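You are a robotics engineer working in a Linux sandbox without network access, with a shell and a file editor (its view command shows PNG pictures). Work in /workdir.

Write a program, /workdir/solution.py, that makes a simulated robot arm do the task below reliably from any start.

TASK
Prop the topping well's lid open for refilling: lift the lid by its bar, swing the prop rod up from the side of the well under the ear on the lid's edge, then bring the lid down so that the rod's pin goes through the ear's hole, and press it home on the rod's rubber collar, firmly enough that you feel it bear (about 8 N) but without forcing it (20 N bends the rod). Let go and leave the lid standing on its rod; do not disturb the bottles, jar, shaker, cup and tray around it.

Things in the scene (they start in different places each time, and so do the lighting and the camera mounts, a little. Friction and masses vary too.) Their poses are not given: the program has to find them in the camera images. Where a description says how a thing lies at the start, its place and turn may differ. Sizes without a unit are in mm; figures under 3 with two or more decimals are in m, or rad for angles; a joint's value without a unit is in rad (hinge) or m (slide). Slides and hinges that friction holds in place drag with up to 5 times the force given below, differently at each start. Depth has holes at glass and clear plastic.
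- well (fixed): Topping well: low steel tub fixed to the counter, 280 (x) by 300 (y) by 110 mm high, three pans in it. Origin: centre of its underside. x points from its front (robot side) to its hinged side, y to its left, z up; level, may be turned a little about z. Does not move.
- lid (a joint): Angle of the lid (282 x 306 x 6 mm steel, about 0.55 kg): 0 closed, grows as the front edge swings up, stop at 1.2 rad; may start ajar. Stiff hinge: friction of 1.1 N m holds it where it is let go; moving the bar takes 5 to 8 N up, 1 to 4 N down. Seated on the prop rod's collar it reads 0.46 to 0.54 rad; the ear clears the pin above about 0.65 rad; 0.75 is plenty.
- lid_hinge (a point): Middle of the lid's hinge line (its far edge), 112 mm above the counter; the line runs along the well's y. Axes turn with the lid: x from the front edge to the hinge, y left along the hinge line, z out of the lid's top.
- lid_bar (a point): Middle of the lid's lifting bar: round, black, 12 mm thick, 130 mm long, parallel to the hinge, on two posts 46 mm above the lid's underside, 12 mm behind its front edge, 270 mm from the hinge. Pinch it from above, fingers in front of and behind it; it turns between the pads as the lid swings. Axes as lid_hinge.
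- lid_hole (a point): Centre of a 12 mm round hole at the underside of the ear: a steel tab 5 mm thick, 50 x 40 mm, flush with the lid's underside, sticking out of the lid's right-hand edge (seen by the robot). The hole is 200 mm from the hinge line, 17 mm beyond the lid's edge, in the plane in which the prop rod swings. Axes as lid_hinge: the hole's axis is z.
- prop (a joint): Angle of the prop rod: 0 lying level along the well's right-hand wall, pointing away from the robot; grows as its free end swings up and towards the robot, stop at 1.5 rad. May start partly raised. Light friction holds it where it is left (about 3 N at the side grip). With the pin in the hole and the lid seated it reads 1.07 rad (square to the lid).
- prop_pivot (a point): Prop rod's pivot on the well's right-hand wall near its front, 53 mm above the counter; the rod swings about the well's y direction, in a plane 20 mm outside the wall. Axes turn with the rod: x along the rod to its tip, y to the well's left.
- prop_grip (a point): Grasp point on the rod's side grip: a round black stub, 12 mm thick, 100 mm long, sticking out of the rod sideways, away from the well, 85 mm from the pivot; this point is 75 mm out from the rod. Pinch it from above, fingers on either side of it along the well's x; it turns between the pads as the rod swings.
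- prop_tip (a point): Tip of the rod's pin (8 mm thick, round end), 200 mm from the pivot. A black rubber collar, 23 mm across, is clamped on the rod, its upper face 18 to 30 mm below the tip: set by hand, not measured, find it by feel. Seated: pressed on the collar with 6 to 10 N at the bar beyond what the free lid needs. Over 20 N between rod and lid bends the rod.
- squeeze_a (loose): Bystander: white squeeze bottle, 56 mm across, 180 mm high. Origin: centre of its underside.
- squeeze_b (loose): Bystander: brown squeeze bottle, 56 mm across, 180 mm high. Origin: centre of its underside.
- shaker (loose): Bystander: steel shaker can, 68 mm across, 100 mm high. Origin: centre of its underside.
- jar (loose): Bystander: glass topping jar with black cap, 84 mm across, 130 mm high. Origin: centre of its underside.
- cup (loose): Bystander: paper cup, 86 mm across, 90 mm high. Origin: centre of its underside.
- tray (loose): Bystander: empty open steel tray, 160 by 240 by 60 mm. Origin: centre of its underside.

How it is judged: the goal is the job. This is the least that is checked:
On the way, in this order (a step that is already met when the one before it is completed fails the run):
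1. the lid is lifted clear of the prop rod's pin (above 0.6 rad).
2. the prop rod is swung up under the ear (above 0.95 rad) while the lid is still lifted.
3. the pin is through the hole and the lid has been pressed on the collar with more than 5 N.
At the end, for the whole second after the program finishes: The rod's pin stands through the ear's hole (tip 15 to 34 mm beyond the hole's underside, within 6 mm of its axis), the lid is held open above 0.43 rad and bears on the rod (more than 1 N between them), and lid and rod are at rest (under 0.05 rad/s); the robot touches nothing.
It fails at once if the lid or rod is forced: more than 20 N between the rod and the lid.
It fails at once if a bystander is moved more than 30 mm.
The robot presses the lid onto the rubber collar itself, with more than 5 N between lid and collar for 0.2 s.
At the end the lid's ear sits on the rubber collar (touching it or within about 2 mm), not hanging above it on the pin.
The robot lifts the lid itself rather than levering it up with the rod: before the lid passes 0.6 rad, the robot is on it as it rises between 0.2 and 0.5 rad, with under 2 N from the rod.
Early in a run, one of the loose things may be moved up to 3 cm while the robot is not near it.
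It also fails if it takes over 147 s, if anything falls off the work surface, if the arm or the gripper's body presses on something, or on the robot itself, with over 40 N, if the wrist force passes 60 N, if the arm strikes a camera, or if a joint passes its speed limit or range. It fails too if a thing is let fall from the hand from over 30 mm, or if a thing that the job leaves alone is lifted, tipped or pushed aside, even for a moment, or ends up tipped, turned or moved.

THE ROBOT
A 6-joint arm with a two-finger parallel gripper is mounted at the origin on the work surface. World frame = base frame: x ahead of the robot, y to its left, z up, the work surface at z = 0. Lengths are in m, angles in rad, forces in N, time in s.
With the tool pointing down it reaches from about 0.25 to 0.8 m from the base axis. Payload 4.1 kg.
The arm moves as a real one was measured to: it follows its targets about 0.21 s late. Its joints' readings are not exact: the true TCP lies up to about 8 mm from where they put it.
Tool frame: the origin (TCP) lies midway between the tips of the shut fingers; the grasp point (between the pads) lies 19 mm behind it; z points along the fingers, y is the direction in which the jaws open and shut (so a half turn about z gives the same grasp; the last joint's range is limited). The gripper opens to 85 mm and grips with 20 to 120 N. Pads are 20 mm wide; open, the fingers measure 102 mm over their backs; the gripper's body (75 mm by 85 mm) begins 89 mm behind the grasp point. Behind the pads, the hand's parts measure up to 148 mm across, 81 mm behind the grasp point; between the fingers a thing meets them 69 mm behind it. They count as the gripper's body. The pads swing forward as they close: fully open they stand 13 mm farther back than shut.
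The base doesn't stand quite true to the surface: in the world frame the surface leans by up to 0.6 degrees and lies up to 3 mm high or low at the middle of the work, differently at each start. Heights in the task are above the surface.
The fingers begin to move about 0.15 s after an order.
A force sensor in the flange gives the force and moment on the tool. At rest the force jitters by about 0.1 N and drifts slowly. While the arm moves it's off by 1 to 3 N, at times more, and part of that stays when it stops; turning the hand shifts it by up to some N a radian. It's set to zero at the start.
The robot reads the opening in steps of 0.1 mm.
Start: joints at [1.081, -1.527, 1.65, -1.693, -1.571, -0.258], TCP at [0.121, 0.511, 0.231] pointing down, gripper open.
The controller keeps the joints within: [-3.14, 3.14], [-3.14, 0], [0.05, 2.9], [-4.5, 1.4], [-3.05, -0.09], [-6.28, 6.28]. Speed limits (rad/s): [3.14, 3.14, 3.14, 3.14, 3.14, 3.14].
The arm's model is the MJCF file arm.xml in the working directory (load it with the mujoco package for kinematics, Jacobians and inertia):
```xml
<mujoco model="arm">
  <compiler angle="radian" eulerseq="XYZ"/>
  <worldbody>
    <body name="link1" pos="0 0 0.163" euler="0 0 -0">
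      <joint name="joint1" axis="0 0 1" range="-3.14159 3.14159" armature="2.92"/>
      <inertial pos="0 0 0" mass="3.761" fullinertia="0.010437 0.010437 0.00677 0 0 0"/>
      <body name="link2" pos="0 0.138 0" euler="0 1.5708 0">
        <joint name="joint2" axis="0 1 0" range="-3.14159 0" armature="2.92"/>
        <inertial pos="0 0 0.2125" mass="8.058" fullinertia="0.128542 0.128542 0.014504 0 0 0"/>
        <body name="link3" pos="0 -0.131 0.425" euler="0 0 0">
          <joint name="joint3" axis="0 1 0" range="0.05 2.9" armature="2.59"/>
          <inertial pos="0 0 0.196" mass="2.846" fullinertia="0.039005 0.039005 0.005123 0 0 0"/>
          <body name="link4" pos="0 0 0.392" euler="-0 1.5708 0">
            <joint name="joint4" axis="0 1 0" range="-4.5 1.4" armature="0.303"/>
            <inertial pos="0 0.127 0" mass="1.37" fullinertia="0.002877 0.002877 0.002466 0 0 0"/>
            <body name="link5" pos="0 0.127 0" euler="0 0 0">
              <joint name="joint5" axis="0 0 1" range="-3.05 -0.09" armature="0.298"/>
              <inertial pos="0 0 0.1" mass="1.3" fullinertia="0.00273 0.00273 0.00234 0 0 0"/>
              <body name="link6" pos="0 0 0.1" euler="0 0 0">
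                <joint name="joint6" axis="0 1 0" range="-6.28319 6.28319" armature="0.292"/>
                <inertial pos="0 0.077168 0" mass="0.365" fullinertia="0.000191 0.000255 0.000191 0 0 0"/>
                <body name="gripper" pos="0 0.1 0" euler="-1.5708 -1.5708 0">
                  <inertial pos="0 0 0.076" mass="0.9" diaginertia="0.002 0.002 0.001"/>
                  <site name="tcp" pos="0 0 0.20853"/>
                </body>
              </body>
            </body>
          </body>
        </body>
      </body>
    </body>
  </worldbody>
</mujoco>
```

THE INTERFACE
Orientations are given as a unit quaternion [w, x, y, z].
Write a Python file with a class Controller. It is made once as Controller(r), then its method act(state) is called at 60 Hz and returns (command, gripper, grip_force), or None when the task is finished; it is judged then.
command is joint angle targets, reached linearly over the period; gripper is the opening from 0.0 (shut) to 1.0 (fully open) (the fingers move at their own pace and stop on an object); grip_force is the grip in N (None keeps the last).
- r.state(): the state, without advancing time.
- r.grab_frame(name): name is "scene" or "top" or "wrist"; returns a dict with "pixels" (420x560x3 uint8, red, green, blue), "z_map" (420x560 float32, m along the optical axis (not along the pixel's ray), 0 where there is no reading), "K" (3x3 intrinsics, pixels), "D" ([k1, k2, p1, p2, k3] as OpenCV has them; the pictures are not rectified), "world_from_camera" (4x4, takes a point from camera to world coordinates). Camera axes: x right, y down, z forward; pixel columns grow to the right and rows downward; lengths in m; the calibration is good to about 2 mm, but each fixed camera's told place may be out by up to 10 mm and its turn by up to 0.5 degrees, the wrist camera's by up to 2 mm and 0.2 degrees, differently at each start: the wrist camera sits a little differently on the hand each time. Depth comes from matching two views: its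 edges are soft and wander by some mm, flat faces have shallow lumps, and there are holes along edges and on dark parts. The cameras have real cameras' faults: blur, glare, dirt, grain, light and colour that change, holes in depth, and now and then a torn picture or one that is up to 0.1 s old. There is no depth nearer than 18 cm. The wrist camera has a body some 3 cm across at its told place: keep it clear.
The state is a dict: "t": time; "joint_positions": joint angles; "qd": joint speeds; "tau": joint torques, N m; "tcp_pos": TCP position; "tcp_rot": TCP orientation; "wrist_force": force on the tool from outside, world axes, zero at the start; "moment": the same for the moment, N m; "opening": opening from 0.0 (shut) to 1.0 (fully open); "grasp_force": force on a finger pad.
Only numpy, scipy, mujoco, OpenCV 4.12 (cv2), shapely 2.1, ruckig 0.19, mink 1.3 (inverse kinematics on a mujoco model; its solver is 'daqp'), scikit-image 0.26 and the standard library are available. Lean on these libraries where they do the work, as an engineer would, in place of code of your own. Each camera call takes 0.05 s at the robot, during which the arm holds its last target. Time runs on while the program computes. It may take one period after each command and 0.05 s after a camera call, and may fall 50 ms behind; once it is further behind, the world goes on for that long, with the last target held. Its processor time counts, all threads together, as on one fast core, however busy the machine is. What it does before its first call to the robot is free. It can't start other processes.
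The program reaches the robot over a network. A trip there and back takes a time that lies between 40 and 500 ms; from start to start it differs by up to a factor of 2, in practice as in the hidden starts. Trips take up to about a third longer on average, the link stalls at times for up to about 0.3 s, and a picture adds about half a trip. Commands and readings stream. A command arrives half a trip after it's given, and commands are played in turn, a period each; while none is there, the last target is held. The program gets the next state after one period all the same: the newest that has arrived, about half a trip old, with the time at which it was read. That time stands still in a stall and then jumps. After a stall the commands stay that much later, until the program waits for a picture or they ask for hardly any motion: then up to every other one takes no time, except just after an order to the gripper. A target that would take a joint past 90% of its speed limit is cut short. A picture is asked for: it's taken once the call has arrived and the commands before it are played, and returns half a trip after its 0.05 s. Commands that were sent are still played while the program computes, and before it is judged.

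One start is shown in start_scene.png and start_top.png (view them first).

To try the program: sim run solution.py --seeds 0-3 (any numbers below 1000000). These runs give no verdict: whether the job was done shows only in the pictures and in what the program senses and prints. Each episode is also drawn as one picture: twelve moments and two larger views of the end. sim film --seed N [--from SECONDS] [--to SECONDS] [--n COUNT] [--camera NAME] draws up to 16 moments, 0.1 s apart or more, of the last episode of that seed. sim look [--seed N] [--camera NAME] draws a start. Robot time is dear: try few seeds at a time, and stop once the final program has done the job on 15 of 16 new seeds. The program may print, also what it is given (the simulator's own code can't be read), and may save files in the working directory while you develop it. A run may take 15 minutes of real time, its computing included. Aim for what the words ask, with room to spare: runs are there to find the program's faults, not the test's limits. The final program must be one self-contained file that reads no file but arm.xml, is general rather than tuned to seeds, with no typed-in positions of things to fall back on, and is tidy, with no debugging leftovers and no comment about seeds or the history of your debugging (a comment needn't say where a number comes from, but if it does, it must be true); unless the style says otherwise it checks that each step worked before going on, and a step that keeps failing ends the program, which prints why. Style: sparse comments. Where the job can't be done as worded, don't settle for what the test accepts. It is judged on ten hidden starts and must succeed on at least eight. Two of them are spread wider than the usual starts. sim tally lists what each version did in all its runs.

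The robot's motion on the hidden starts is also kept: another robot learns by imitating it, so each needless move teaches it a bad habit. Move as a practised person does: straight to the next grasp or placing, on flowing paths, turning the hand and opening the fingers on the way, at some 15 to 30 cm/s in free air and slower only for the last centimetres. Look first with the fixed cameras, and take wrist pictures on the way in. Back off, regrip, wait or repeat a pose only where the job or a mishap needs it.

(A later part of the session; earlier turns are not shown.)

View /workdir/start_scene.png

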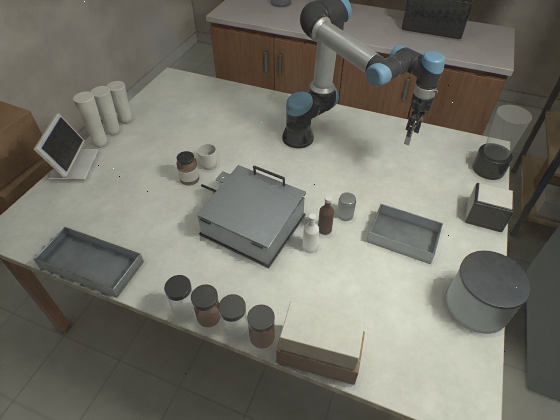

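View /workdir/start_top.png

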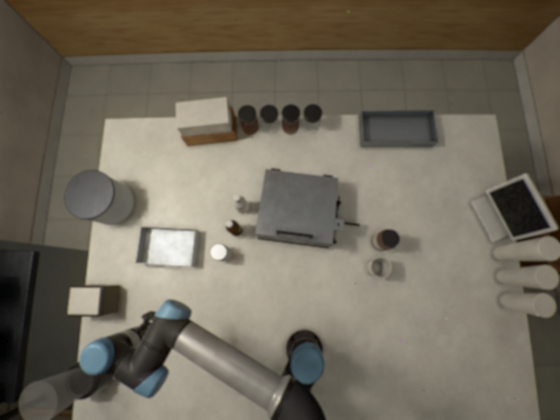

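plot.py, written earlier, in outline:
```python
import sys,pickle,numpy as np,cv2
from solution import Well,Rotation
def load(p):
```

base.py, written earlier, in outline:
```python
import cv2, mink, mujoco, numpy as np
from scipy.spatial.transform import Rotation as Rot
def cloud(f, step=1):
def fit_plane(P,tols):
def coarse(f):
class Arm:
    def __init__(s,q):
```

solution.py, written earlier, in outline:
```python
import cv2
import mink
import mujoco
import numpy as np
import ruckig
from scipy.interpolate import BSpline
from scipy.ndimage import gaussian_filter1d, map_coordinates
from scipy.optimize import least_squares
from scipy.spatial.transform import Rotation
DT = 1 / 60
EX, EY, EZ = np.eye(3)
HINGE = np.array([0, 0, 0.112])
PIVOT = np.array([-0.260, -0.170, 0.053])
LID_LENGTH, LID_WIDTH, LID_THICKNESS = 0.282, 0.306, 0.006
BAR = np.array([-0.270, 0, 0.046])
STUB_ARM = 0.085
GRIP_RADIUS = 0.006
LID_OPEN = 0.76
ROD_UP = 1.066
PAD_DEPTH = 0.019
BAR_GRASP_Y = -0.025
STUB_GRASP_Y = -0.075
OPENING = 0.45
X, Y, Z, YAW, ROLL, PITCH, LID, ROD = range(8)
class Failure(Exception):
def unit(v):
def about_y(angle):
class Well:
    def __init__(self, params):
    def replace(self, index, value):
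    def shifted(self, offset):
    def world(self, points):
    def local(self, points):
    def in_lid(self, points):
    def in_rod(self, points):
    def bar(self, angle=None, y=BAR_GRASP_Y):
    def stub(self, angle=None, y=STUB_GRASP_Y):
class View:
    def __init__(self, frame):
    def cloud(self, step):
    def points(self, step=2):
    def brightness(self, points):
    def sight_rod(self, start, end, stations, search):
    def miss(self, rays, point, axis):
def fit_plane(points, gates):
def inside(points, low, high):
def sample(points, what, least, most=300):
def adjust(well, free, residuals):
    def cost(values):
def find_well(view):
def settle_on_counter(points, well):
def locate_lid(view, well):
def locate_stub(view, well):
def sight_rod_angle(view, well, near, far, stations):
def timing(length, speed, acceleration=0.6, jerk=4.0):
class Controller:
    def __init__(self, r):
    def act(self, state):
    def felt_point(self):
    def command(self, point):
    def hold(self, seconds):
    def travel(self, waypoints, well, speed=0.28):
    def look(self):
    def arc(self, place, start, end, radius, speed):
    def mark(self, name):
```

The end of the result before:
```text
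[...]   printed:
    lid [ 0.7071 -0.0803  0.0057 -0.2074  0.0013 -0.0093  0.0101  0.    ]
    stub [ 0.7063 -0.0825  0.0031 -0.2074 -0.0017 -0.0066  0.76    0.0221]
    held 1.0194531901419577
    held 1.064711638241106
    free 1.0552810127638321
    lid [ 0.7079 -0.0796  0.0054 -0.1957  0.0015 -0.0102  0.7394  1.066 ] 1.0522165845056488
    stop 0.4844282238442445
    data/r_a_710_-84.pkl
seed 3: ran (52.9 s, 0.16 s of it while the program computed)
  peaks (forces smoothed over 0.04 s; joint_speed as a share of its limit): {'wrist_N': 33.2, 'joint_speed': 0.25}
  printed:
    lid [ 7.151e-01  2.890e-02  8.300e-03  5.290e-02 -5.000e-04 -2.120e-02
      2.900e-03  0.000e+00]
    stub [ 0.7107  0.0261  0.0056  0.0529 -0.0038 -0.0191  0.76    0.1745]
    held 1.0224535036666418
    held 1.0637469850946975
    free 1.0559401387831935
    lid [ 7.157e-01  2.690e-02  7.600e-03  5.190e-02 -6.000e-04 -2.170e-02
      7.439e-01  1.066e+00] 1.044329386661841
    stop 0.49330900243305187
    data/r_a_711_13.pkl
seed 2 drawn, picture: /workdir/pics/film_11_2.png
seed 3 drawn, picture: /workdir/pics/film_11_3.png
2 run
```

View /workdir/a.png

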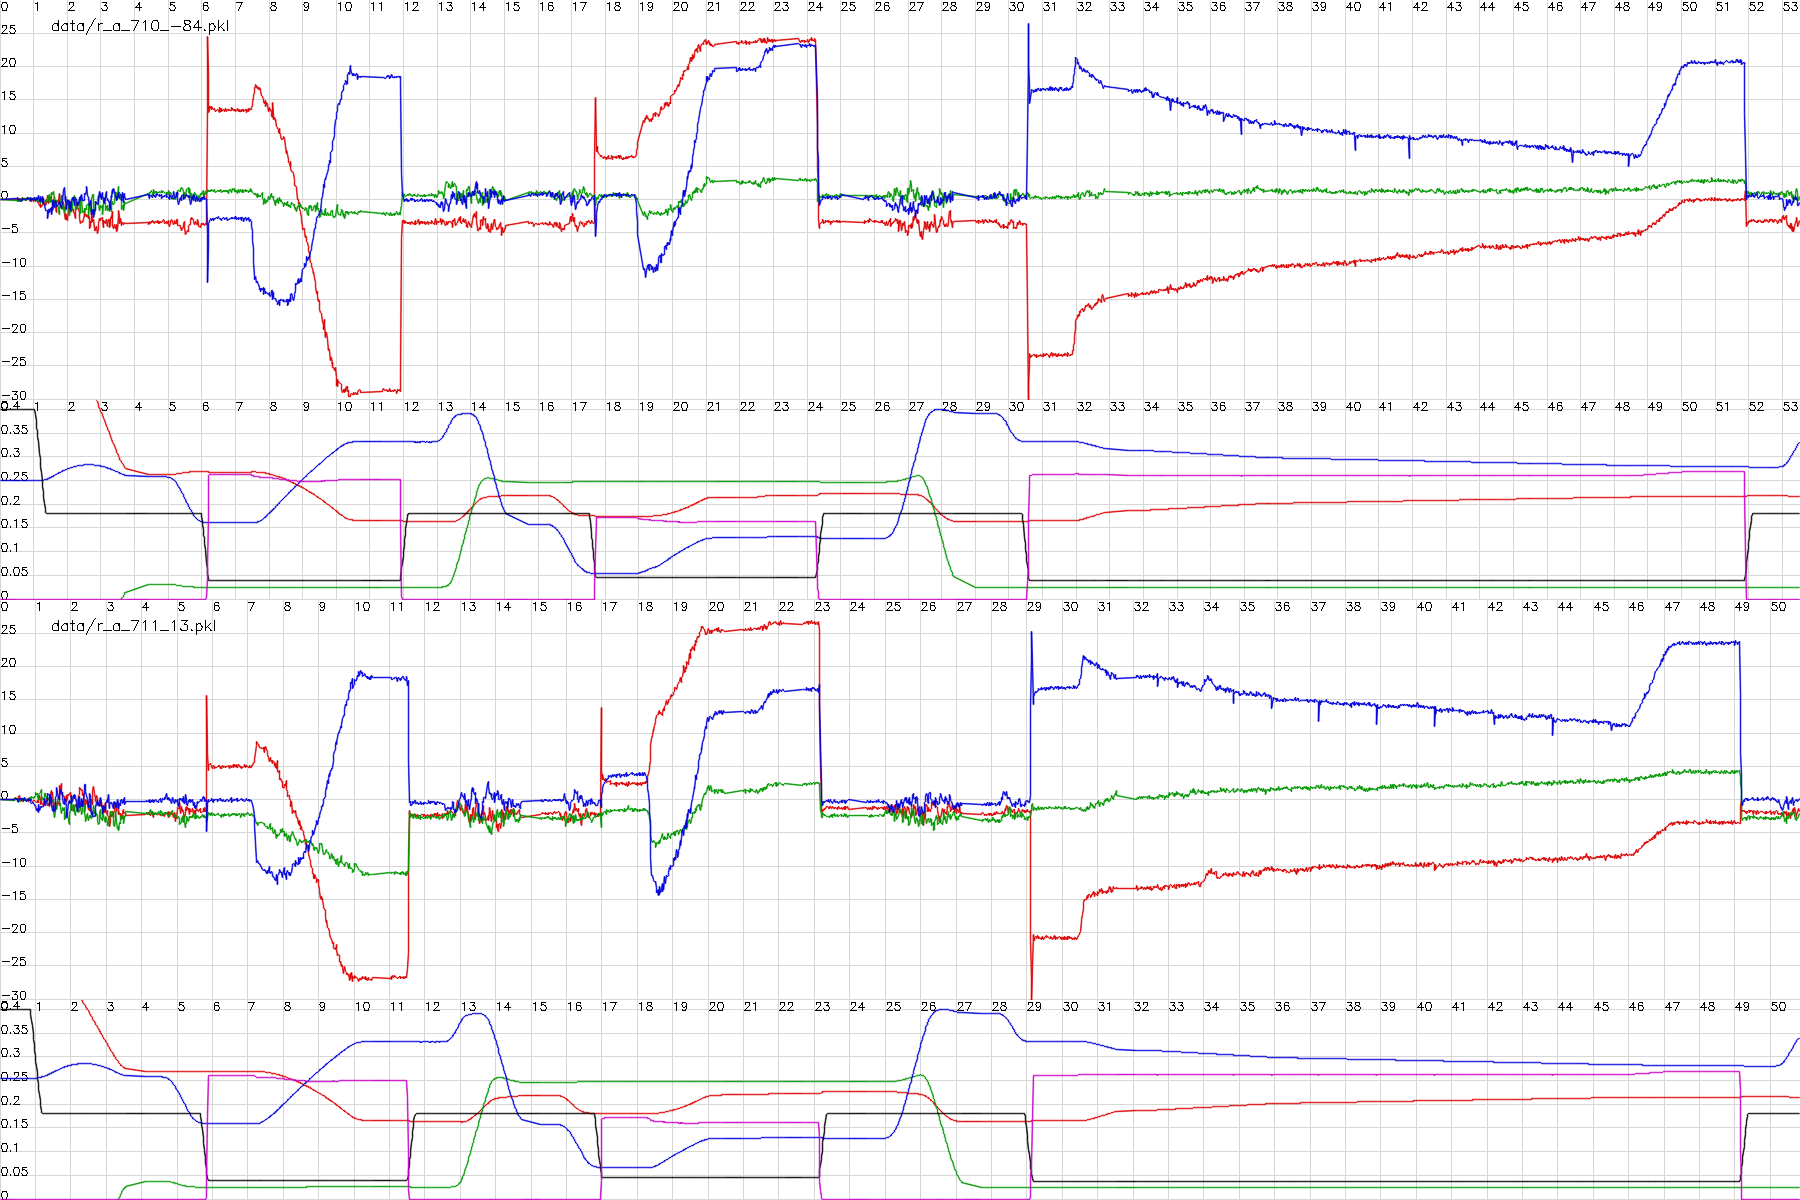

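```bash
cd /workdir; cat > fr.py <<'E'
import sys,pickle,numpy as np,cv2
ims=[]
for p in sys.argv[1:]:
    ims+=[(255*(f['pixels'][...,::-1]/255)**.7).astype(np.uint8) for n,i,f,s in pickle.load(open(p,'rb'))['frames'] if n=='wrist']
while len(ims)%3: ims.append(ims[0]*0)
cv2.imwrite('b.png',np.vstack([np.hstack(ims[i:i+3]) for i in range(0,len(ims),3)]))
E
python fr.py data/r_a_711_13.pkl
```

View /workdir/b.png

View /workdir/pics/film_11_2.png

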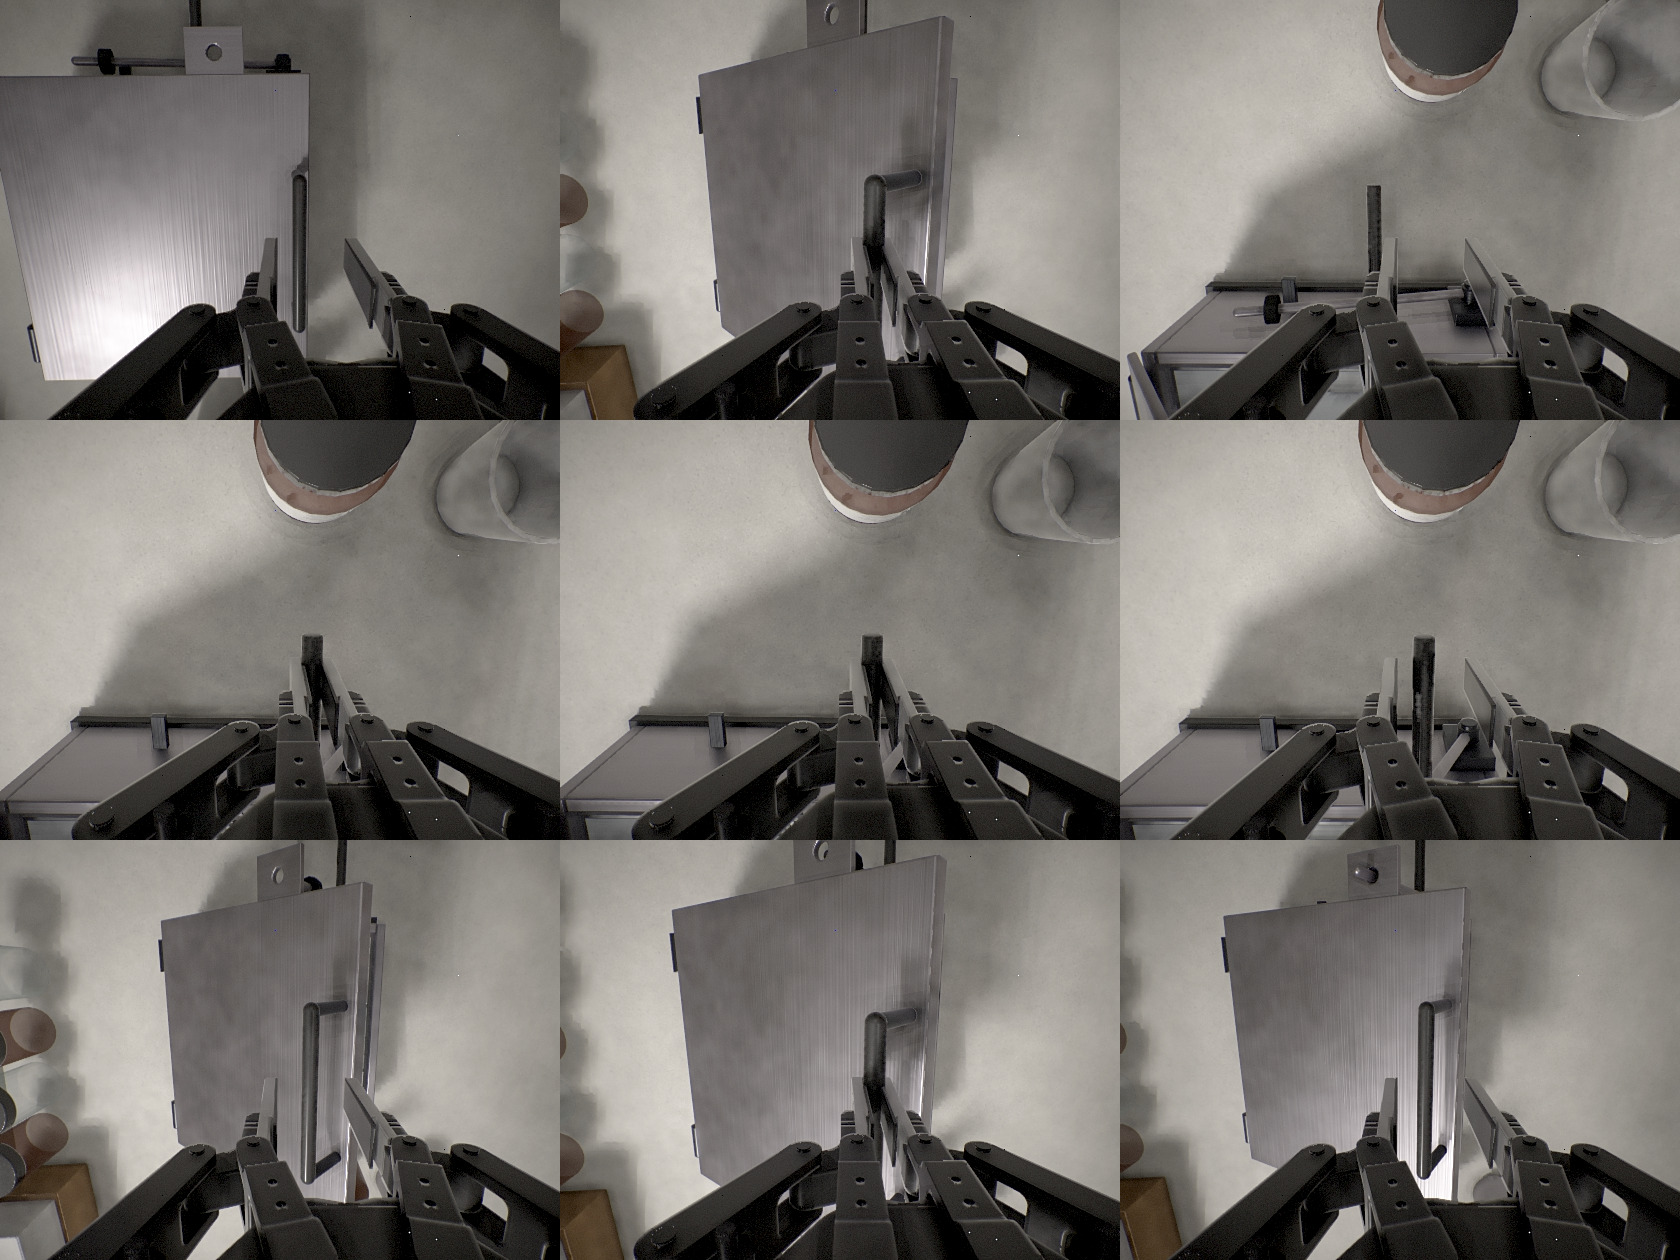

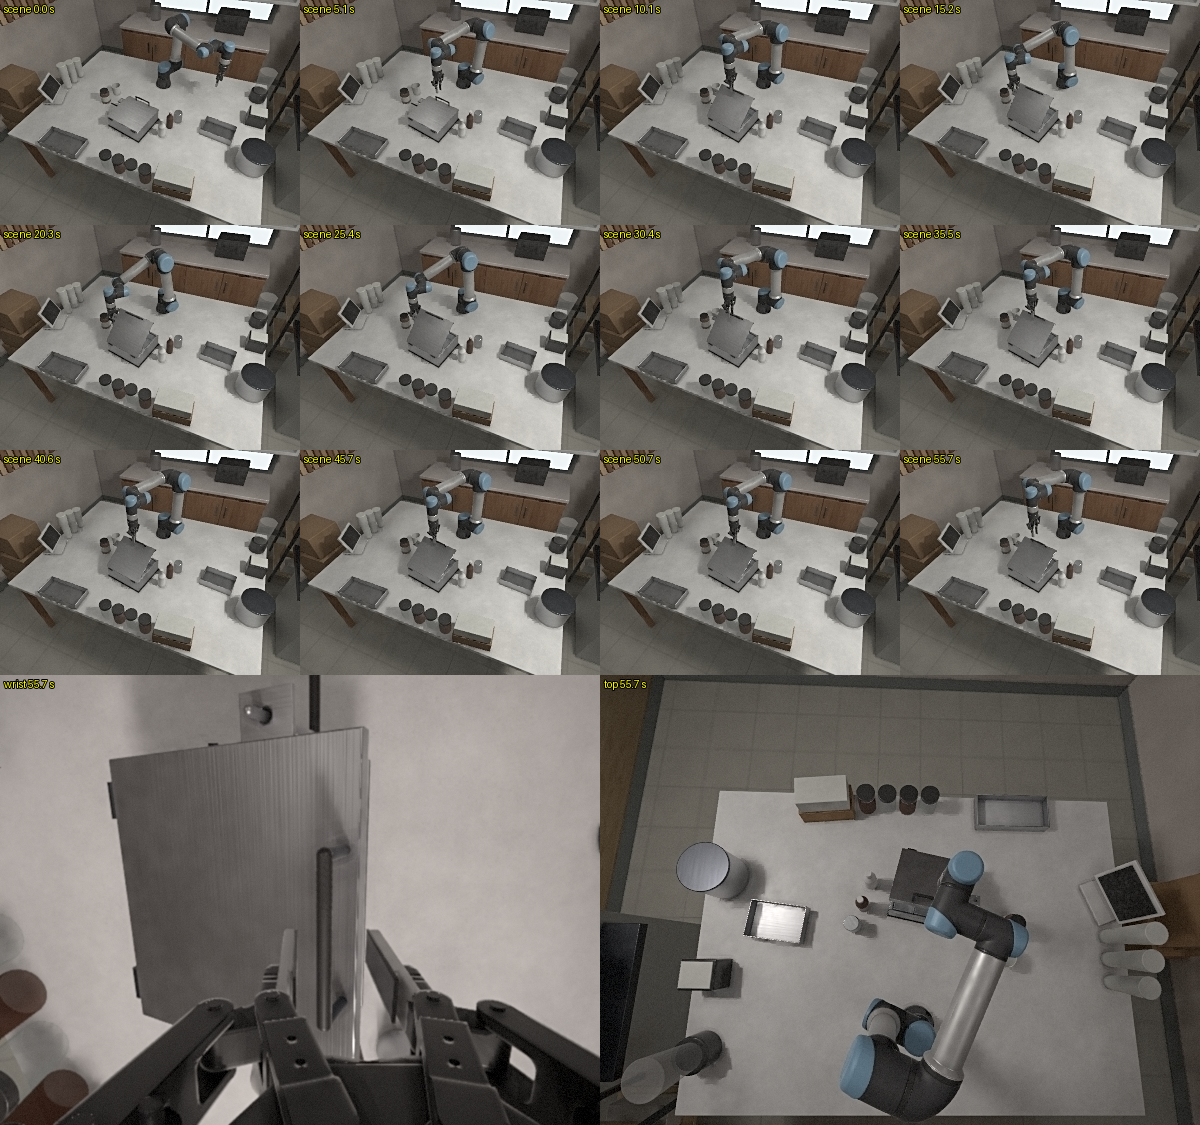

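```bash
cd /workdir; cat > an1.py <<'E'
from solution import *
from plot import *
import glob
np.set_printoptions(precision=4,suppress=True,linewidth=170)
ims=[];pl=[]
for p in sorted(glob.glob('data/r_a*')):
    d=load(p); print(p); fr=d['frames']; t=d['t']
    for k,(n,i,f,s) in enumerate(fr[1:],1):
        w=Well(d['cmd'][i][3]); R=Rotation.from_quat(s['tcp_rot'],scalar_first=True); P=s['tcp_pos']-.019*R.apply(EZ); v=View(f)
        e=(P-d['C'][i-1])@w.rot*1e3
        msg=''
        if k in(2,8,4,5):
            a,b=(P+R.apply([.013,0,0]),P+R.apply([.022,0,0]))
            rays=v.sight_rod(a,b,2,.007); msg='held x off mm %s'%(v.miss(rays,P,w.rot[:,1])*1e3)
        if k in (1,3,7,9):
            Q=R.inv().apply(v.points(1)-s['tcp_pos']); Q=Q[(Q[:,2]<.005)&(abs(Q[:,0])<.02)]; msg='finger %.2f'%(500*sum(np.median(Q[g*Q[:,1]>0,1]) for g in(-1,1)))
        print(k,'servo',e,'F',s['wrist_force']@w.rot,'open',round(s['opening']*85,1),msg, 'camz',(R.inv().apply(v.eye-s['tcp_pos'])*1e3))
    w=Well(d['cmd'][-2][3]); v=View(fr[-1][2]); w5=locate_lid(v,w.replace(LID,.49)); print('final',w5.params,sight_rod_angle(v,w5,.03,.07,4), np.pi/2-w5.lid)
    v=View(fr[8][2]); 
    ims.append(np.hstack([cv2.resize((255*(fr[k][2]['pixels'][sl][...,::-1]/255)**.6).astype(np.uint8),None,fx=5,fy=5,interpolation=cv2.INTER_CUBIC) for k,sl in [(7,np.s_[0:80,245:365]),(8,np.s_[0:80,225:345]),(9,np.s_[0:80,210:330])]]))
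    i0=fr[8][1]-100; L=w.local(d['P'])[i0:]-HINGE; th=np.arctan2(L[:,2],-L[:,0]); F=(d['F'][i0:]-d['F'][-1])@w.rot
    Ft=F[:,0]*np.sin(th)+F[:,2]*np.cos(th); Fr=-F[:,0]*np.cos(th)+F[:,2]*np.sin(th)
    pl.append(panel(t[i0:],[Ft,Fr,(np.hypot(L[:,0],L[:,2])-.2739)*1e3,(th-th.min())*274],-2,26,2,H=300))
    print('dt',np.unique(np.diff(t).round(3),return_counts=True))
cv2.imwrite('a.png',np.vstack(ims+pl))
E
python an1.py
```

View /workdir/a.png

```text
data/r_a_710_-84.pkl
1 servo [-0.0396  0.0449  0.009 ] F [-3.5306  0.7636  0.4742] open 38.2 finger 1.24 camz [  69.2057  -16.0065 -188.7029]
2 servo [-1.77   -0.2024  0.8324] F [-28.6978  -1.9098  18.6464] open 8.2 held x off mm [1.0998 0.9497] camz [  69.7382  -16.1775 -188.6188]
3 servo [ 0.0011 -0.0052  0.0716] F [-3.5138  1.1522  0.713 ] open 38.2 finger 0.95 camz [  69.8048  -16.2049 -189.2407]
4 servo [ 3.8367 -0.595   3.1468] F [23.8554  2.4591 19.8483] open 9.5 held x off mm [-0.0122 -0.0161] camz [  69.7364  -16.1852 -188.6149]
5 servo [ 4.0256 -0.6345  3.3992] F [24.0749  3.1518 23.1464] open 9.5 held x off mm [ 0.0372 -0.0169] camz [  69.7376  -16.1826 -188.622 ]
6 servo [-0.0001  0.0036  0.0054] F [-3.1755  0.5161  0.2467] open 38.2  camz [  69.7402  -16.1798 -188.6213]
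7 servo [-0.0032 -0.077   0.02  ] F [-3.197   0.5306  0.4319] open 38.2 finger 0.76 camz [  70.3312  -16.1718 -188.7033]
8 servo [-0.2384  0.0006  1.2254] F [-14.2771   0.8237  16.5295] open 8.1 held x off mm [1.0964 0.9953] camz [  69.735   -16.3399 -188.7823]
Traceback (most recent call last):
  File "/workdir/an1.py", line 9, in <module>
    w=Well(d['cmd'][i][3]); R=Rotation.from_quat(s['tcp_rot'],scalar_first=True); P=s['tcp_pos']-.019*R.apply(EZ); v=View(f)
  File "/workdir/solution.py", line 54, in __init__
    self.origin = self.params[:3]
                  ~~~~~~~~~~~^^^^
IndexError: too many indices for array: array is 0-dimensional, but 1 were indexed
```

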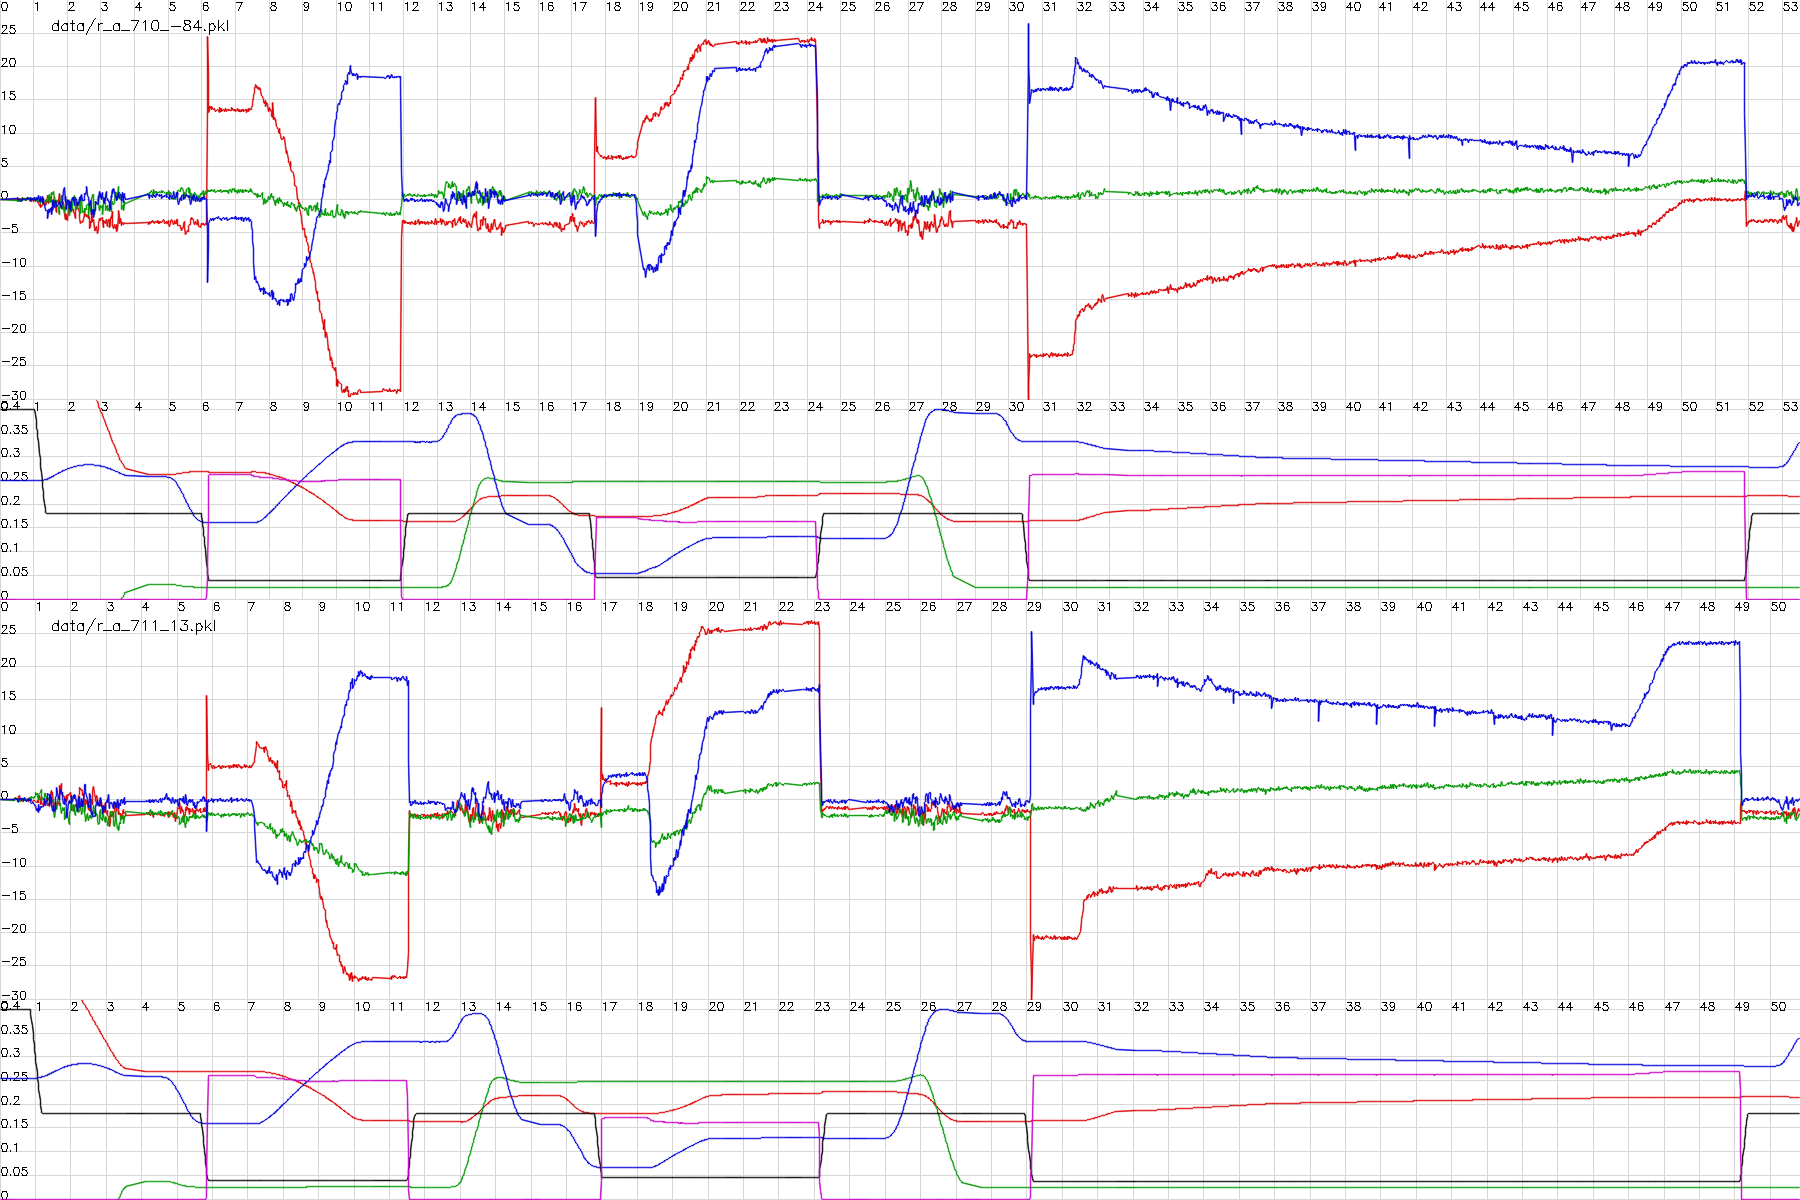

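```bash
cd /workdir; sed -i "s/w=Well(d\['cmd'\]\[i\]\[3\])/w=Well(d['cmd'][i-1][3])/" an1.py; python an1.py
```

View /workdir/a.png

```text
data/r_a_710_-84.pkl
1 servo [-0.0392  0.0453  0.0088] F [-3.5262  0.8004  0.4455] open 38.2 finger 1.24 camz [  69.2057  -16.0065 -188.7029]
2 servo [-1.77   -0.2024  0.8324] F [-28.6978  -1.9098  18.6464] open 8.2 held x off mm [1.0998 0.9497] camz [  69.7382  -16.1775 -188.6188]
3 servo [ 0.0013 -0.0049  0.0716] F [-3.5124  1.1546  0.716 ] open 38.2 finger 0.95 camz [  69.8048  -16.2049 -189.2407]
4 servo [ 3.8367 -0.595   3.1468] F [23.8554  2.4591 19.8483] open 9.5 held x off mm [-0.0122 -0.0161] camz [  69.7364  -16.1852 -188.6149]
5 servo [ 4.0256 -0.6345  3.3992] F [24.0749  3.1518 23.1464] open 9.5 held x off mm [ 0.0372 -0.0169] camz [  69.7376  -16.1826 -188.622 ]
6 servo [-0.0001  0.0036  0.0054] F [-3.176   0.5152  0.2422] open 38.2  camz [  69.7402  -16.1798 -188.6213]
7 servo [-0.0032 -0.077   0.02  ] F [-3.197   0.5306  0.4319] open 38.2 finger 0.76 camz [  70.3312  -16.1718 -188.7033]
8 servo [-0.2384  0.0006  1.2254] F [-14.2771   0.8237  16.5295] open 8.1 held x off mm [1.0964 0.9953] camz [  69.735   -16.3399 -188.7823]
9 servo [ 0.0057  0.0019 -0.0609] F [-3.5482  0.7211 -0.0502] open 38.2 finger 0.76 camz [  69.7444  -16.1868 -188.0182]
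final [ 0.7081 -0.0778  0.0055 -0.1956  0.0017 -0.0094  0.4795  1.066 ] 1.0534763259405682 1.091344858232174
dt (array([0.   , 0.008, 0.017, 0.025, 0.033, 0.042, 0.05 , 0.058, 0.083, 0.092, 0.15 , 0.167, 0.175, 0.192, 0.492, 0.633, 0.642, 0.65 , 0.675, 0.683, 0.692]), array([ 178,  342, 2001,  192,   75,   35,   26,    8,    1,    2,    1,    1,    1,    1,    1,    1,    1,    1,    3,    1,    1]))
data/r_a_711_13.pkl
1 servo [-0.0401  0.0743  0.019 ] F [-2.3908 -1.8572 -0.3052] open 38.2 finger 0.73 camz [  69.225   -16.1229 -188.6895]
2 servo [-1.6916 -1.1246  0.9724] F [-26.5847 -10.8443  18.1873] open 8.1 held x off mm [1.0174 0.8729] camz [  69.7391  -16.1789 -188.6153]
3 servo [ 0.0082 -0.011   0.1298] F [-2.2054 -2.9222 -0.1024] open 38.2 finger 0.48 camz [  69.8004  -16.2073 -189.1843]
4 servo [ 3.6    -0.0326  2.5205] F [25.4701  1.3918 13.217 ] open 9.5 held x off mm [0.03   0.0237] camz [  69.7312  -16.1836 -188.619 ]
5 servo [ 3.7985 -0.0345  2.7756] F [26.5816  2.3776 16.5097] open 9.5 held x off mm [-0.1214 -0.0282] camz [  69.7372  -16.1793 -188.6166]
6 servo [-0.0023 -0.0006  0.0011] F [-1.2618 -2.7202 -0.4018] open 38.2  camz [  69.7345  -16.1825 -188.6287]
7 servo [-0.0003 -0.0827  0.0205] F [-2.1639 -2.8152 -0.7091] open 38.2 finger 0.62 camz [  70.2044  -16.172  -188.6966]
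8 servo [-0.2445  0.1866  1.3986] F [-13.3497   0.5639  18.4376] open 8.0 held x off mm [1.048  1.0473] camz [  69.7392  -16.3088 -188.7509]
9 servo [ 0.0066 -0.0045 -0.0795] F [-1.8947 -2.497  -0.2778] open 38.2 finger 0.44 camz [  69.7364  -16.1814 -188.159 ]
final [ 0.7157  0.0285  0.0079  0.0528 -0.001  -0.0213  0.4891  1.066 ] 1.0591217448598584 1.0816484992628492
dt (array([0.   , 0.008, 0.017, 0.025, 0.033, 0.042, 0.05 , 0.1  , 0.4  , 0.517, 0.525, 0.533, 0.542, 0.55 , 0.575]), array([  85,  355, 1983,  223,   75,   44,    2,    1,    1,    1,    3,    1,    1,    1,    1]))
```

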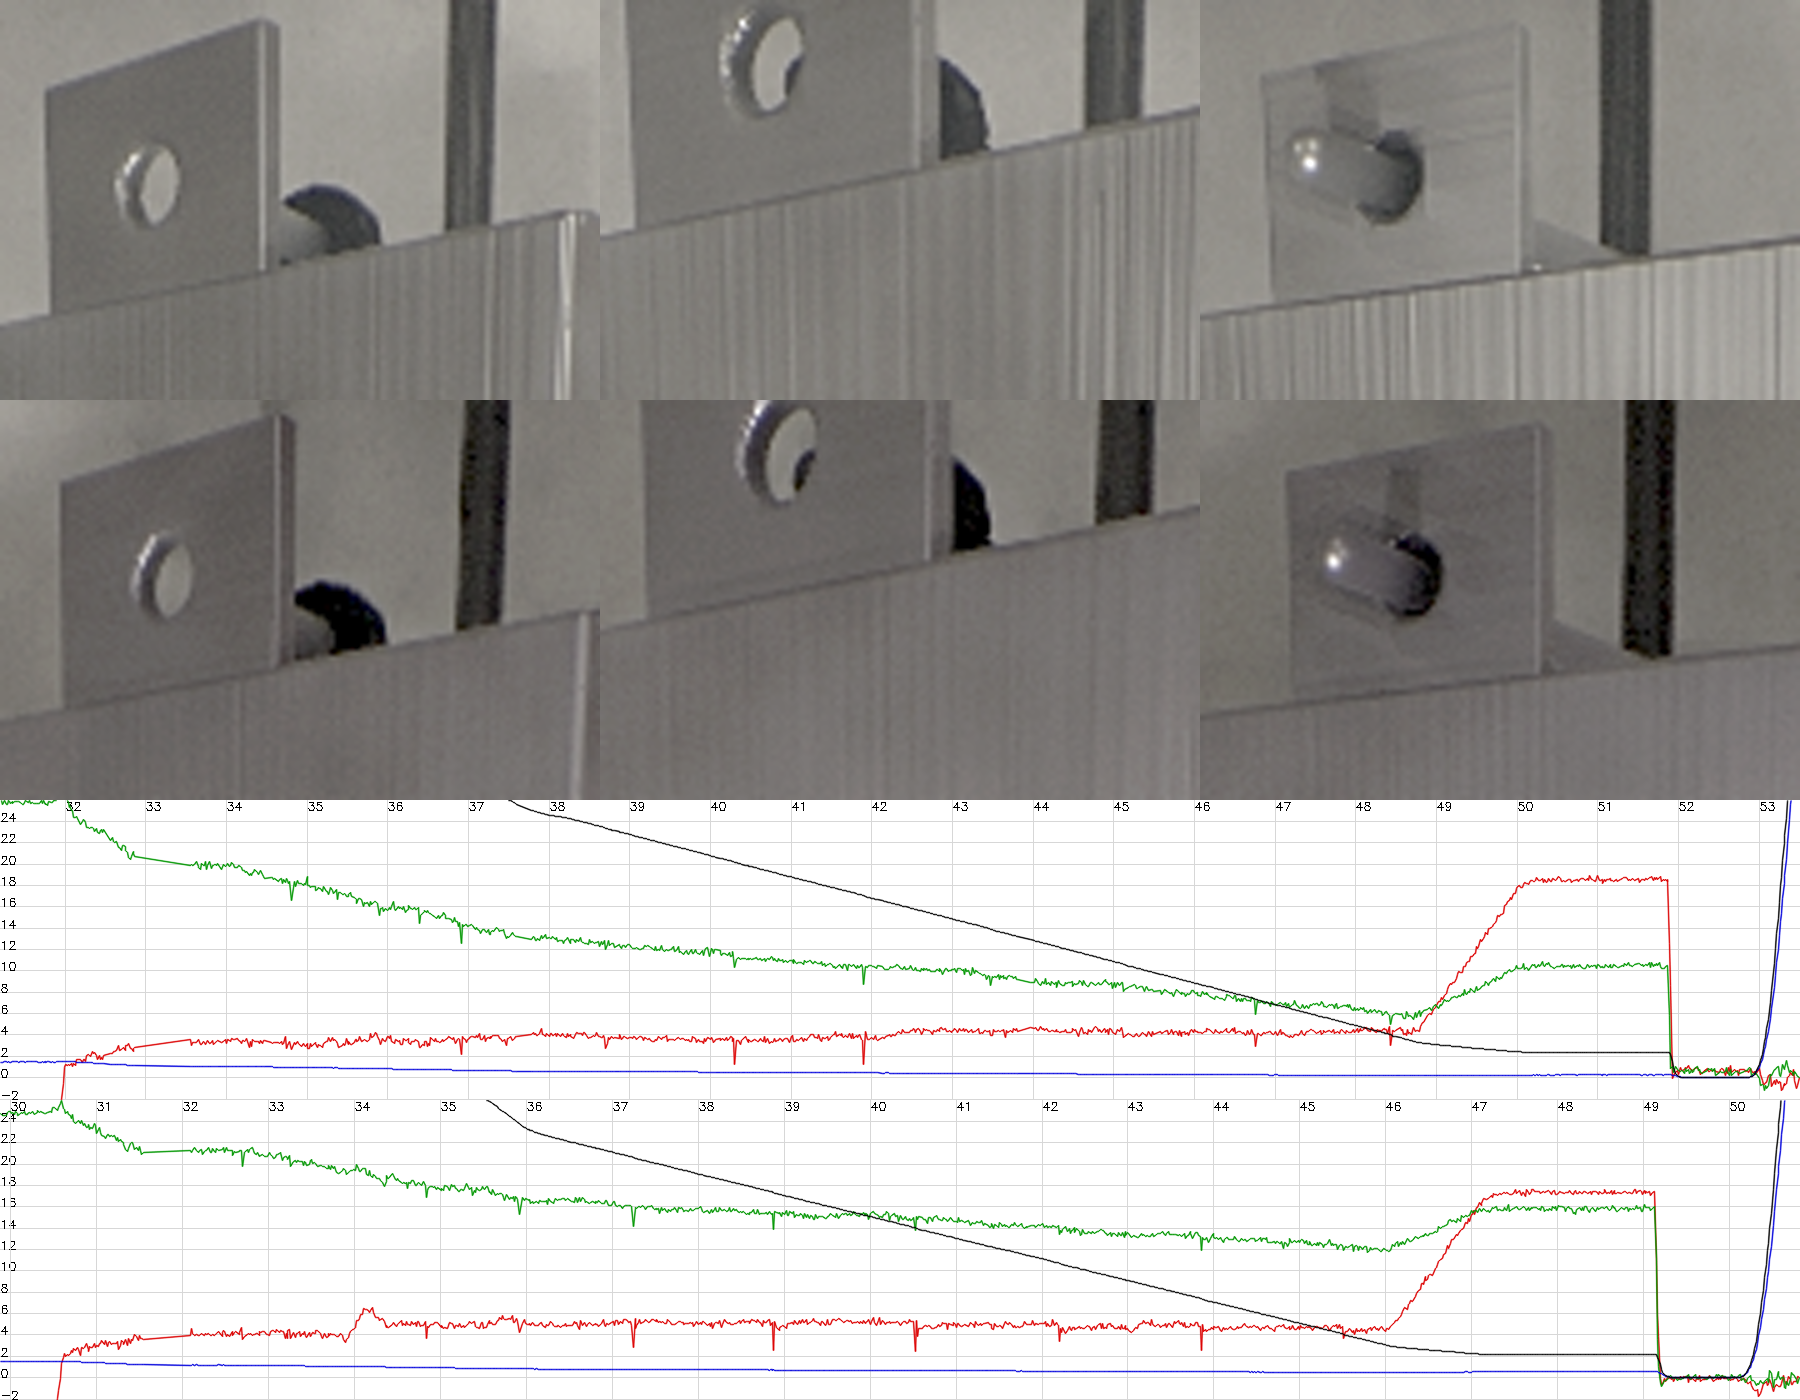

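```bash
cd /workdir; cat > an2.py <<'E'
from solution import *
from plot import *
from base import Arm
import glob
np.set_printoptions(precision=4,suppress=True,linewidth=170)
rows=[]
for p in sorted(glob.glob('data/r_a*')):
    d=load(p); fr=d['frames']
    tau0=None
    for k,k0 in ((2,7),(4,6),(5,6),(8,7)):
        n,i,f,s=fr[k]; s0=fr[k0][3]; R0=Rotation.from_quat(s0['tcp_rot'],scalar_first=True).as_matrix()
        a=Arm(s['joint_positions']); q=a.ik(d['C'][i-1]+.019*R0[:,2],R0,4); dq=s['joint_positions']-q
        jp,jr=np.zeros((3,6)),np.zeros((3,6)); mujoco.mj_jacSite(a.m,a.c.data,jp,jr,0)
        F=s['wrist_force']-s0['wrist_force']; print(k,'dq',dq*1e3,'tau',jp.T@F,'k',(jp.T@F/dq).round(), 'M',s['moment']-s0['moment'])
    w=Well(d['cmd'][fr[3][1]+1][3]); s=.0002; ims=[]
    for k in (3,6):
        v=View(fr[k][2]); 
        Xg,Yg=np.meshgrid(np.arange(-.29,.02,s),np.arange(-.19,-.145,s)); g=np.nan_to_num(v.brightness(w.world(np.dstack([Xg,Yg,Xg*0+.053])))); g=cv2.cvtColor((255*(g/g.max())**.6).astype(np.uint8),cv2.COLOR_GRAY2BGR)
        for m in (-.268,-.252,-.11,-.1): cv2.line(g,(round((m+.29)/s),0),(round((m+.29)/s),999),(0,0,255))
        rows.append(g)
    for k in (1,3,6,7):
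        v=View(fr[k][2]); w=Well(d['cmd'][fr[k][1]+1][3])
        if k in(1,7):
            if k==7: w=locate_lid(v,w)
            r=v.sight_rod(w.bar(y=-.055),w.bar(y=.055),10,.004); print(k,v.miss(r,w.bar(),w.rot[:,1])*1e3)
        else:
            r=v.sight_rod(w.stub(y=-.097),w.stub(y=-.04),8,.004); print(k,v.miss(r,w.stub(),w.rot[:,1])*1e3)
cv2.imwrite('a.png',np.vstack(rows))
E
python an2.py
```

View /workdir/a.png

```text
2 dq [-0.0258 -2.1676 -0.3666  4.9698 -1.7275 -0.1735] tau [ -0.2997 -13.2712  -2.1527   5.7953  -2.1212  -0.    ] k [11619.  6123.  5872.  1166.  1228.     0.] M [0.965  7.9672 0.2684]
4 dq [ 0.9404 -1.8757 -3.216  -7.1466  4.2932 -0.1193] tau [  5.8006 -11.0548 -18.9288  -8.4275   5.3082   0.    ] k [6169. 5894. 5886. 1179. 1236.   -0.] M [-1.3099 -8.2417  0.1329]
5 dq [ 1.0021 -2.1246 -3.4441 -7.405   4.5098 -0.1175] tau [  6.1656 -12.5814 -20.2719  -8.6668   5.5478   0.    ] k [6152. 5922. 5886. 1170. 1230.   -0.] M [-1.1486 -8.4387  0.1369]
8 dq [ 0.1329 -1.6119 -1.0079  0.8782 -0.3996 -0.159 ] tau [ 0.587  -9.5239 -4.6839  1.7682 -0.5373  0.    ] k [4418. 5908. 4647. 2013. 1344.   -0.] M [0.528  2.5808 0.2306]
1 [-0.1   0.05 -0.1   0.05  0.3   0.65 -0.25 -0.   -0.2   0.1 ]
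3 [-0.2  -0.1  -0.    0.    0.05  0.3   0.35  0.25]
6 [-0.8  -0.9  -0.85 -0.8  -0.65 -0.75 -0.5 ]
7 [-0.1  -0.05 -0.05 -0.    0.    0.    0.05  0.05 -0.05 -0.15]
2 dq [-0.8706 -2.0935 -0.5255  4.0706 -3.922  -0.0343] tau [ -5.1887 -12.9894  -3.4269   4.5281  -4.6703  -0.    ] k [5960. 6205. 6521. 1112. 1191.    0.] M [-2.8428  7.7072  0.0327]
4 dq [ 1.4487 -1.4452 -2.5185 -5.8406  5.4456  0.0055] tau [  8.8249  -8.4336 -14.4634  -6.673    6.4514   0.    ] k [6091. 5836. 5743. 1143. 1185.    1.] M [ 1.6126 -8.4384  0.002 ]
5 dq [ 1.5567 -1.7127 -2.7281 -6.0251  5.7456  0.005 ] tau [  9.5672 -10.1264 -15.9897  -7.0271   6.929    0.    ] k [6146. 5913. 5861. 1166. 1206.    1.] M [ 1.9032 -8.599   0.0175]
8 dq [ 0.2204 -1.8433 -1.1528  1.1127 -0.0701  0.0459] tau [  1.3938 -11.1767  -5.9051   1.6887  -0.1175   0.    ] k [6324. 6063. 5122. 1518. 1675.    0.] M [0.7357 2.9934 0.015 ]
1 [ 0.05 -0.   -0.05 -0.   -0.   -0.    0.    0.1  -0.   -0.  ]
3 [ 0.1   0.    0.1   0.1   0.1   0.   -0.1  -0.15]
6 [3.3494 3.0995 2.9995 2.9995 2.9995 2.8996 2.7996 2.8996]
7 [-0.1   0.   -0.1  -0.05  0.   -0.05  0.   -0.   -0.    0.05]
```

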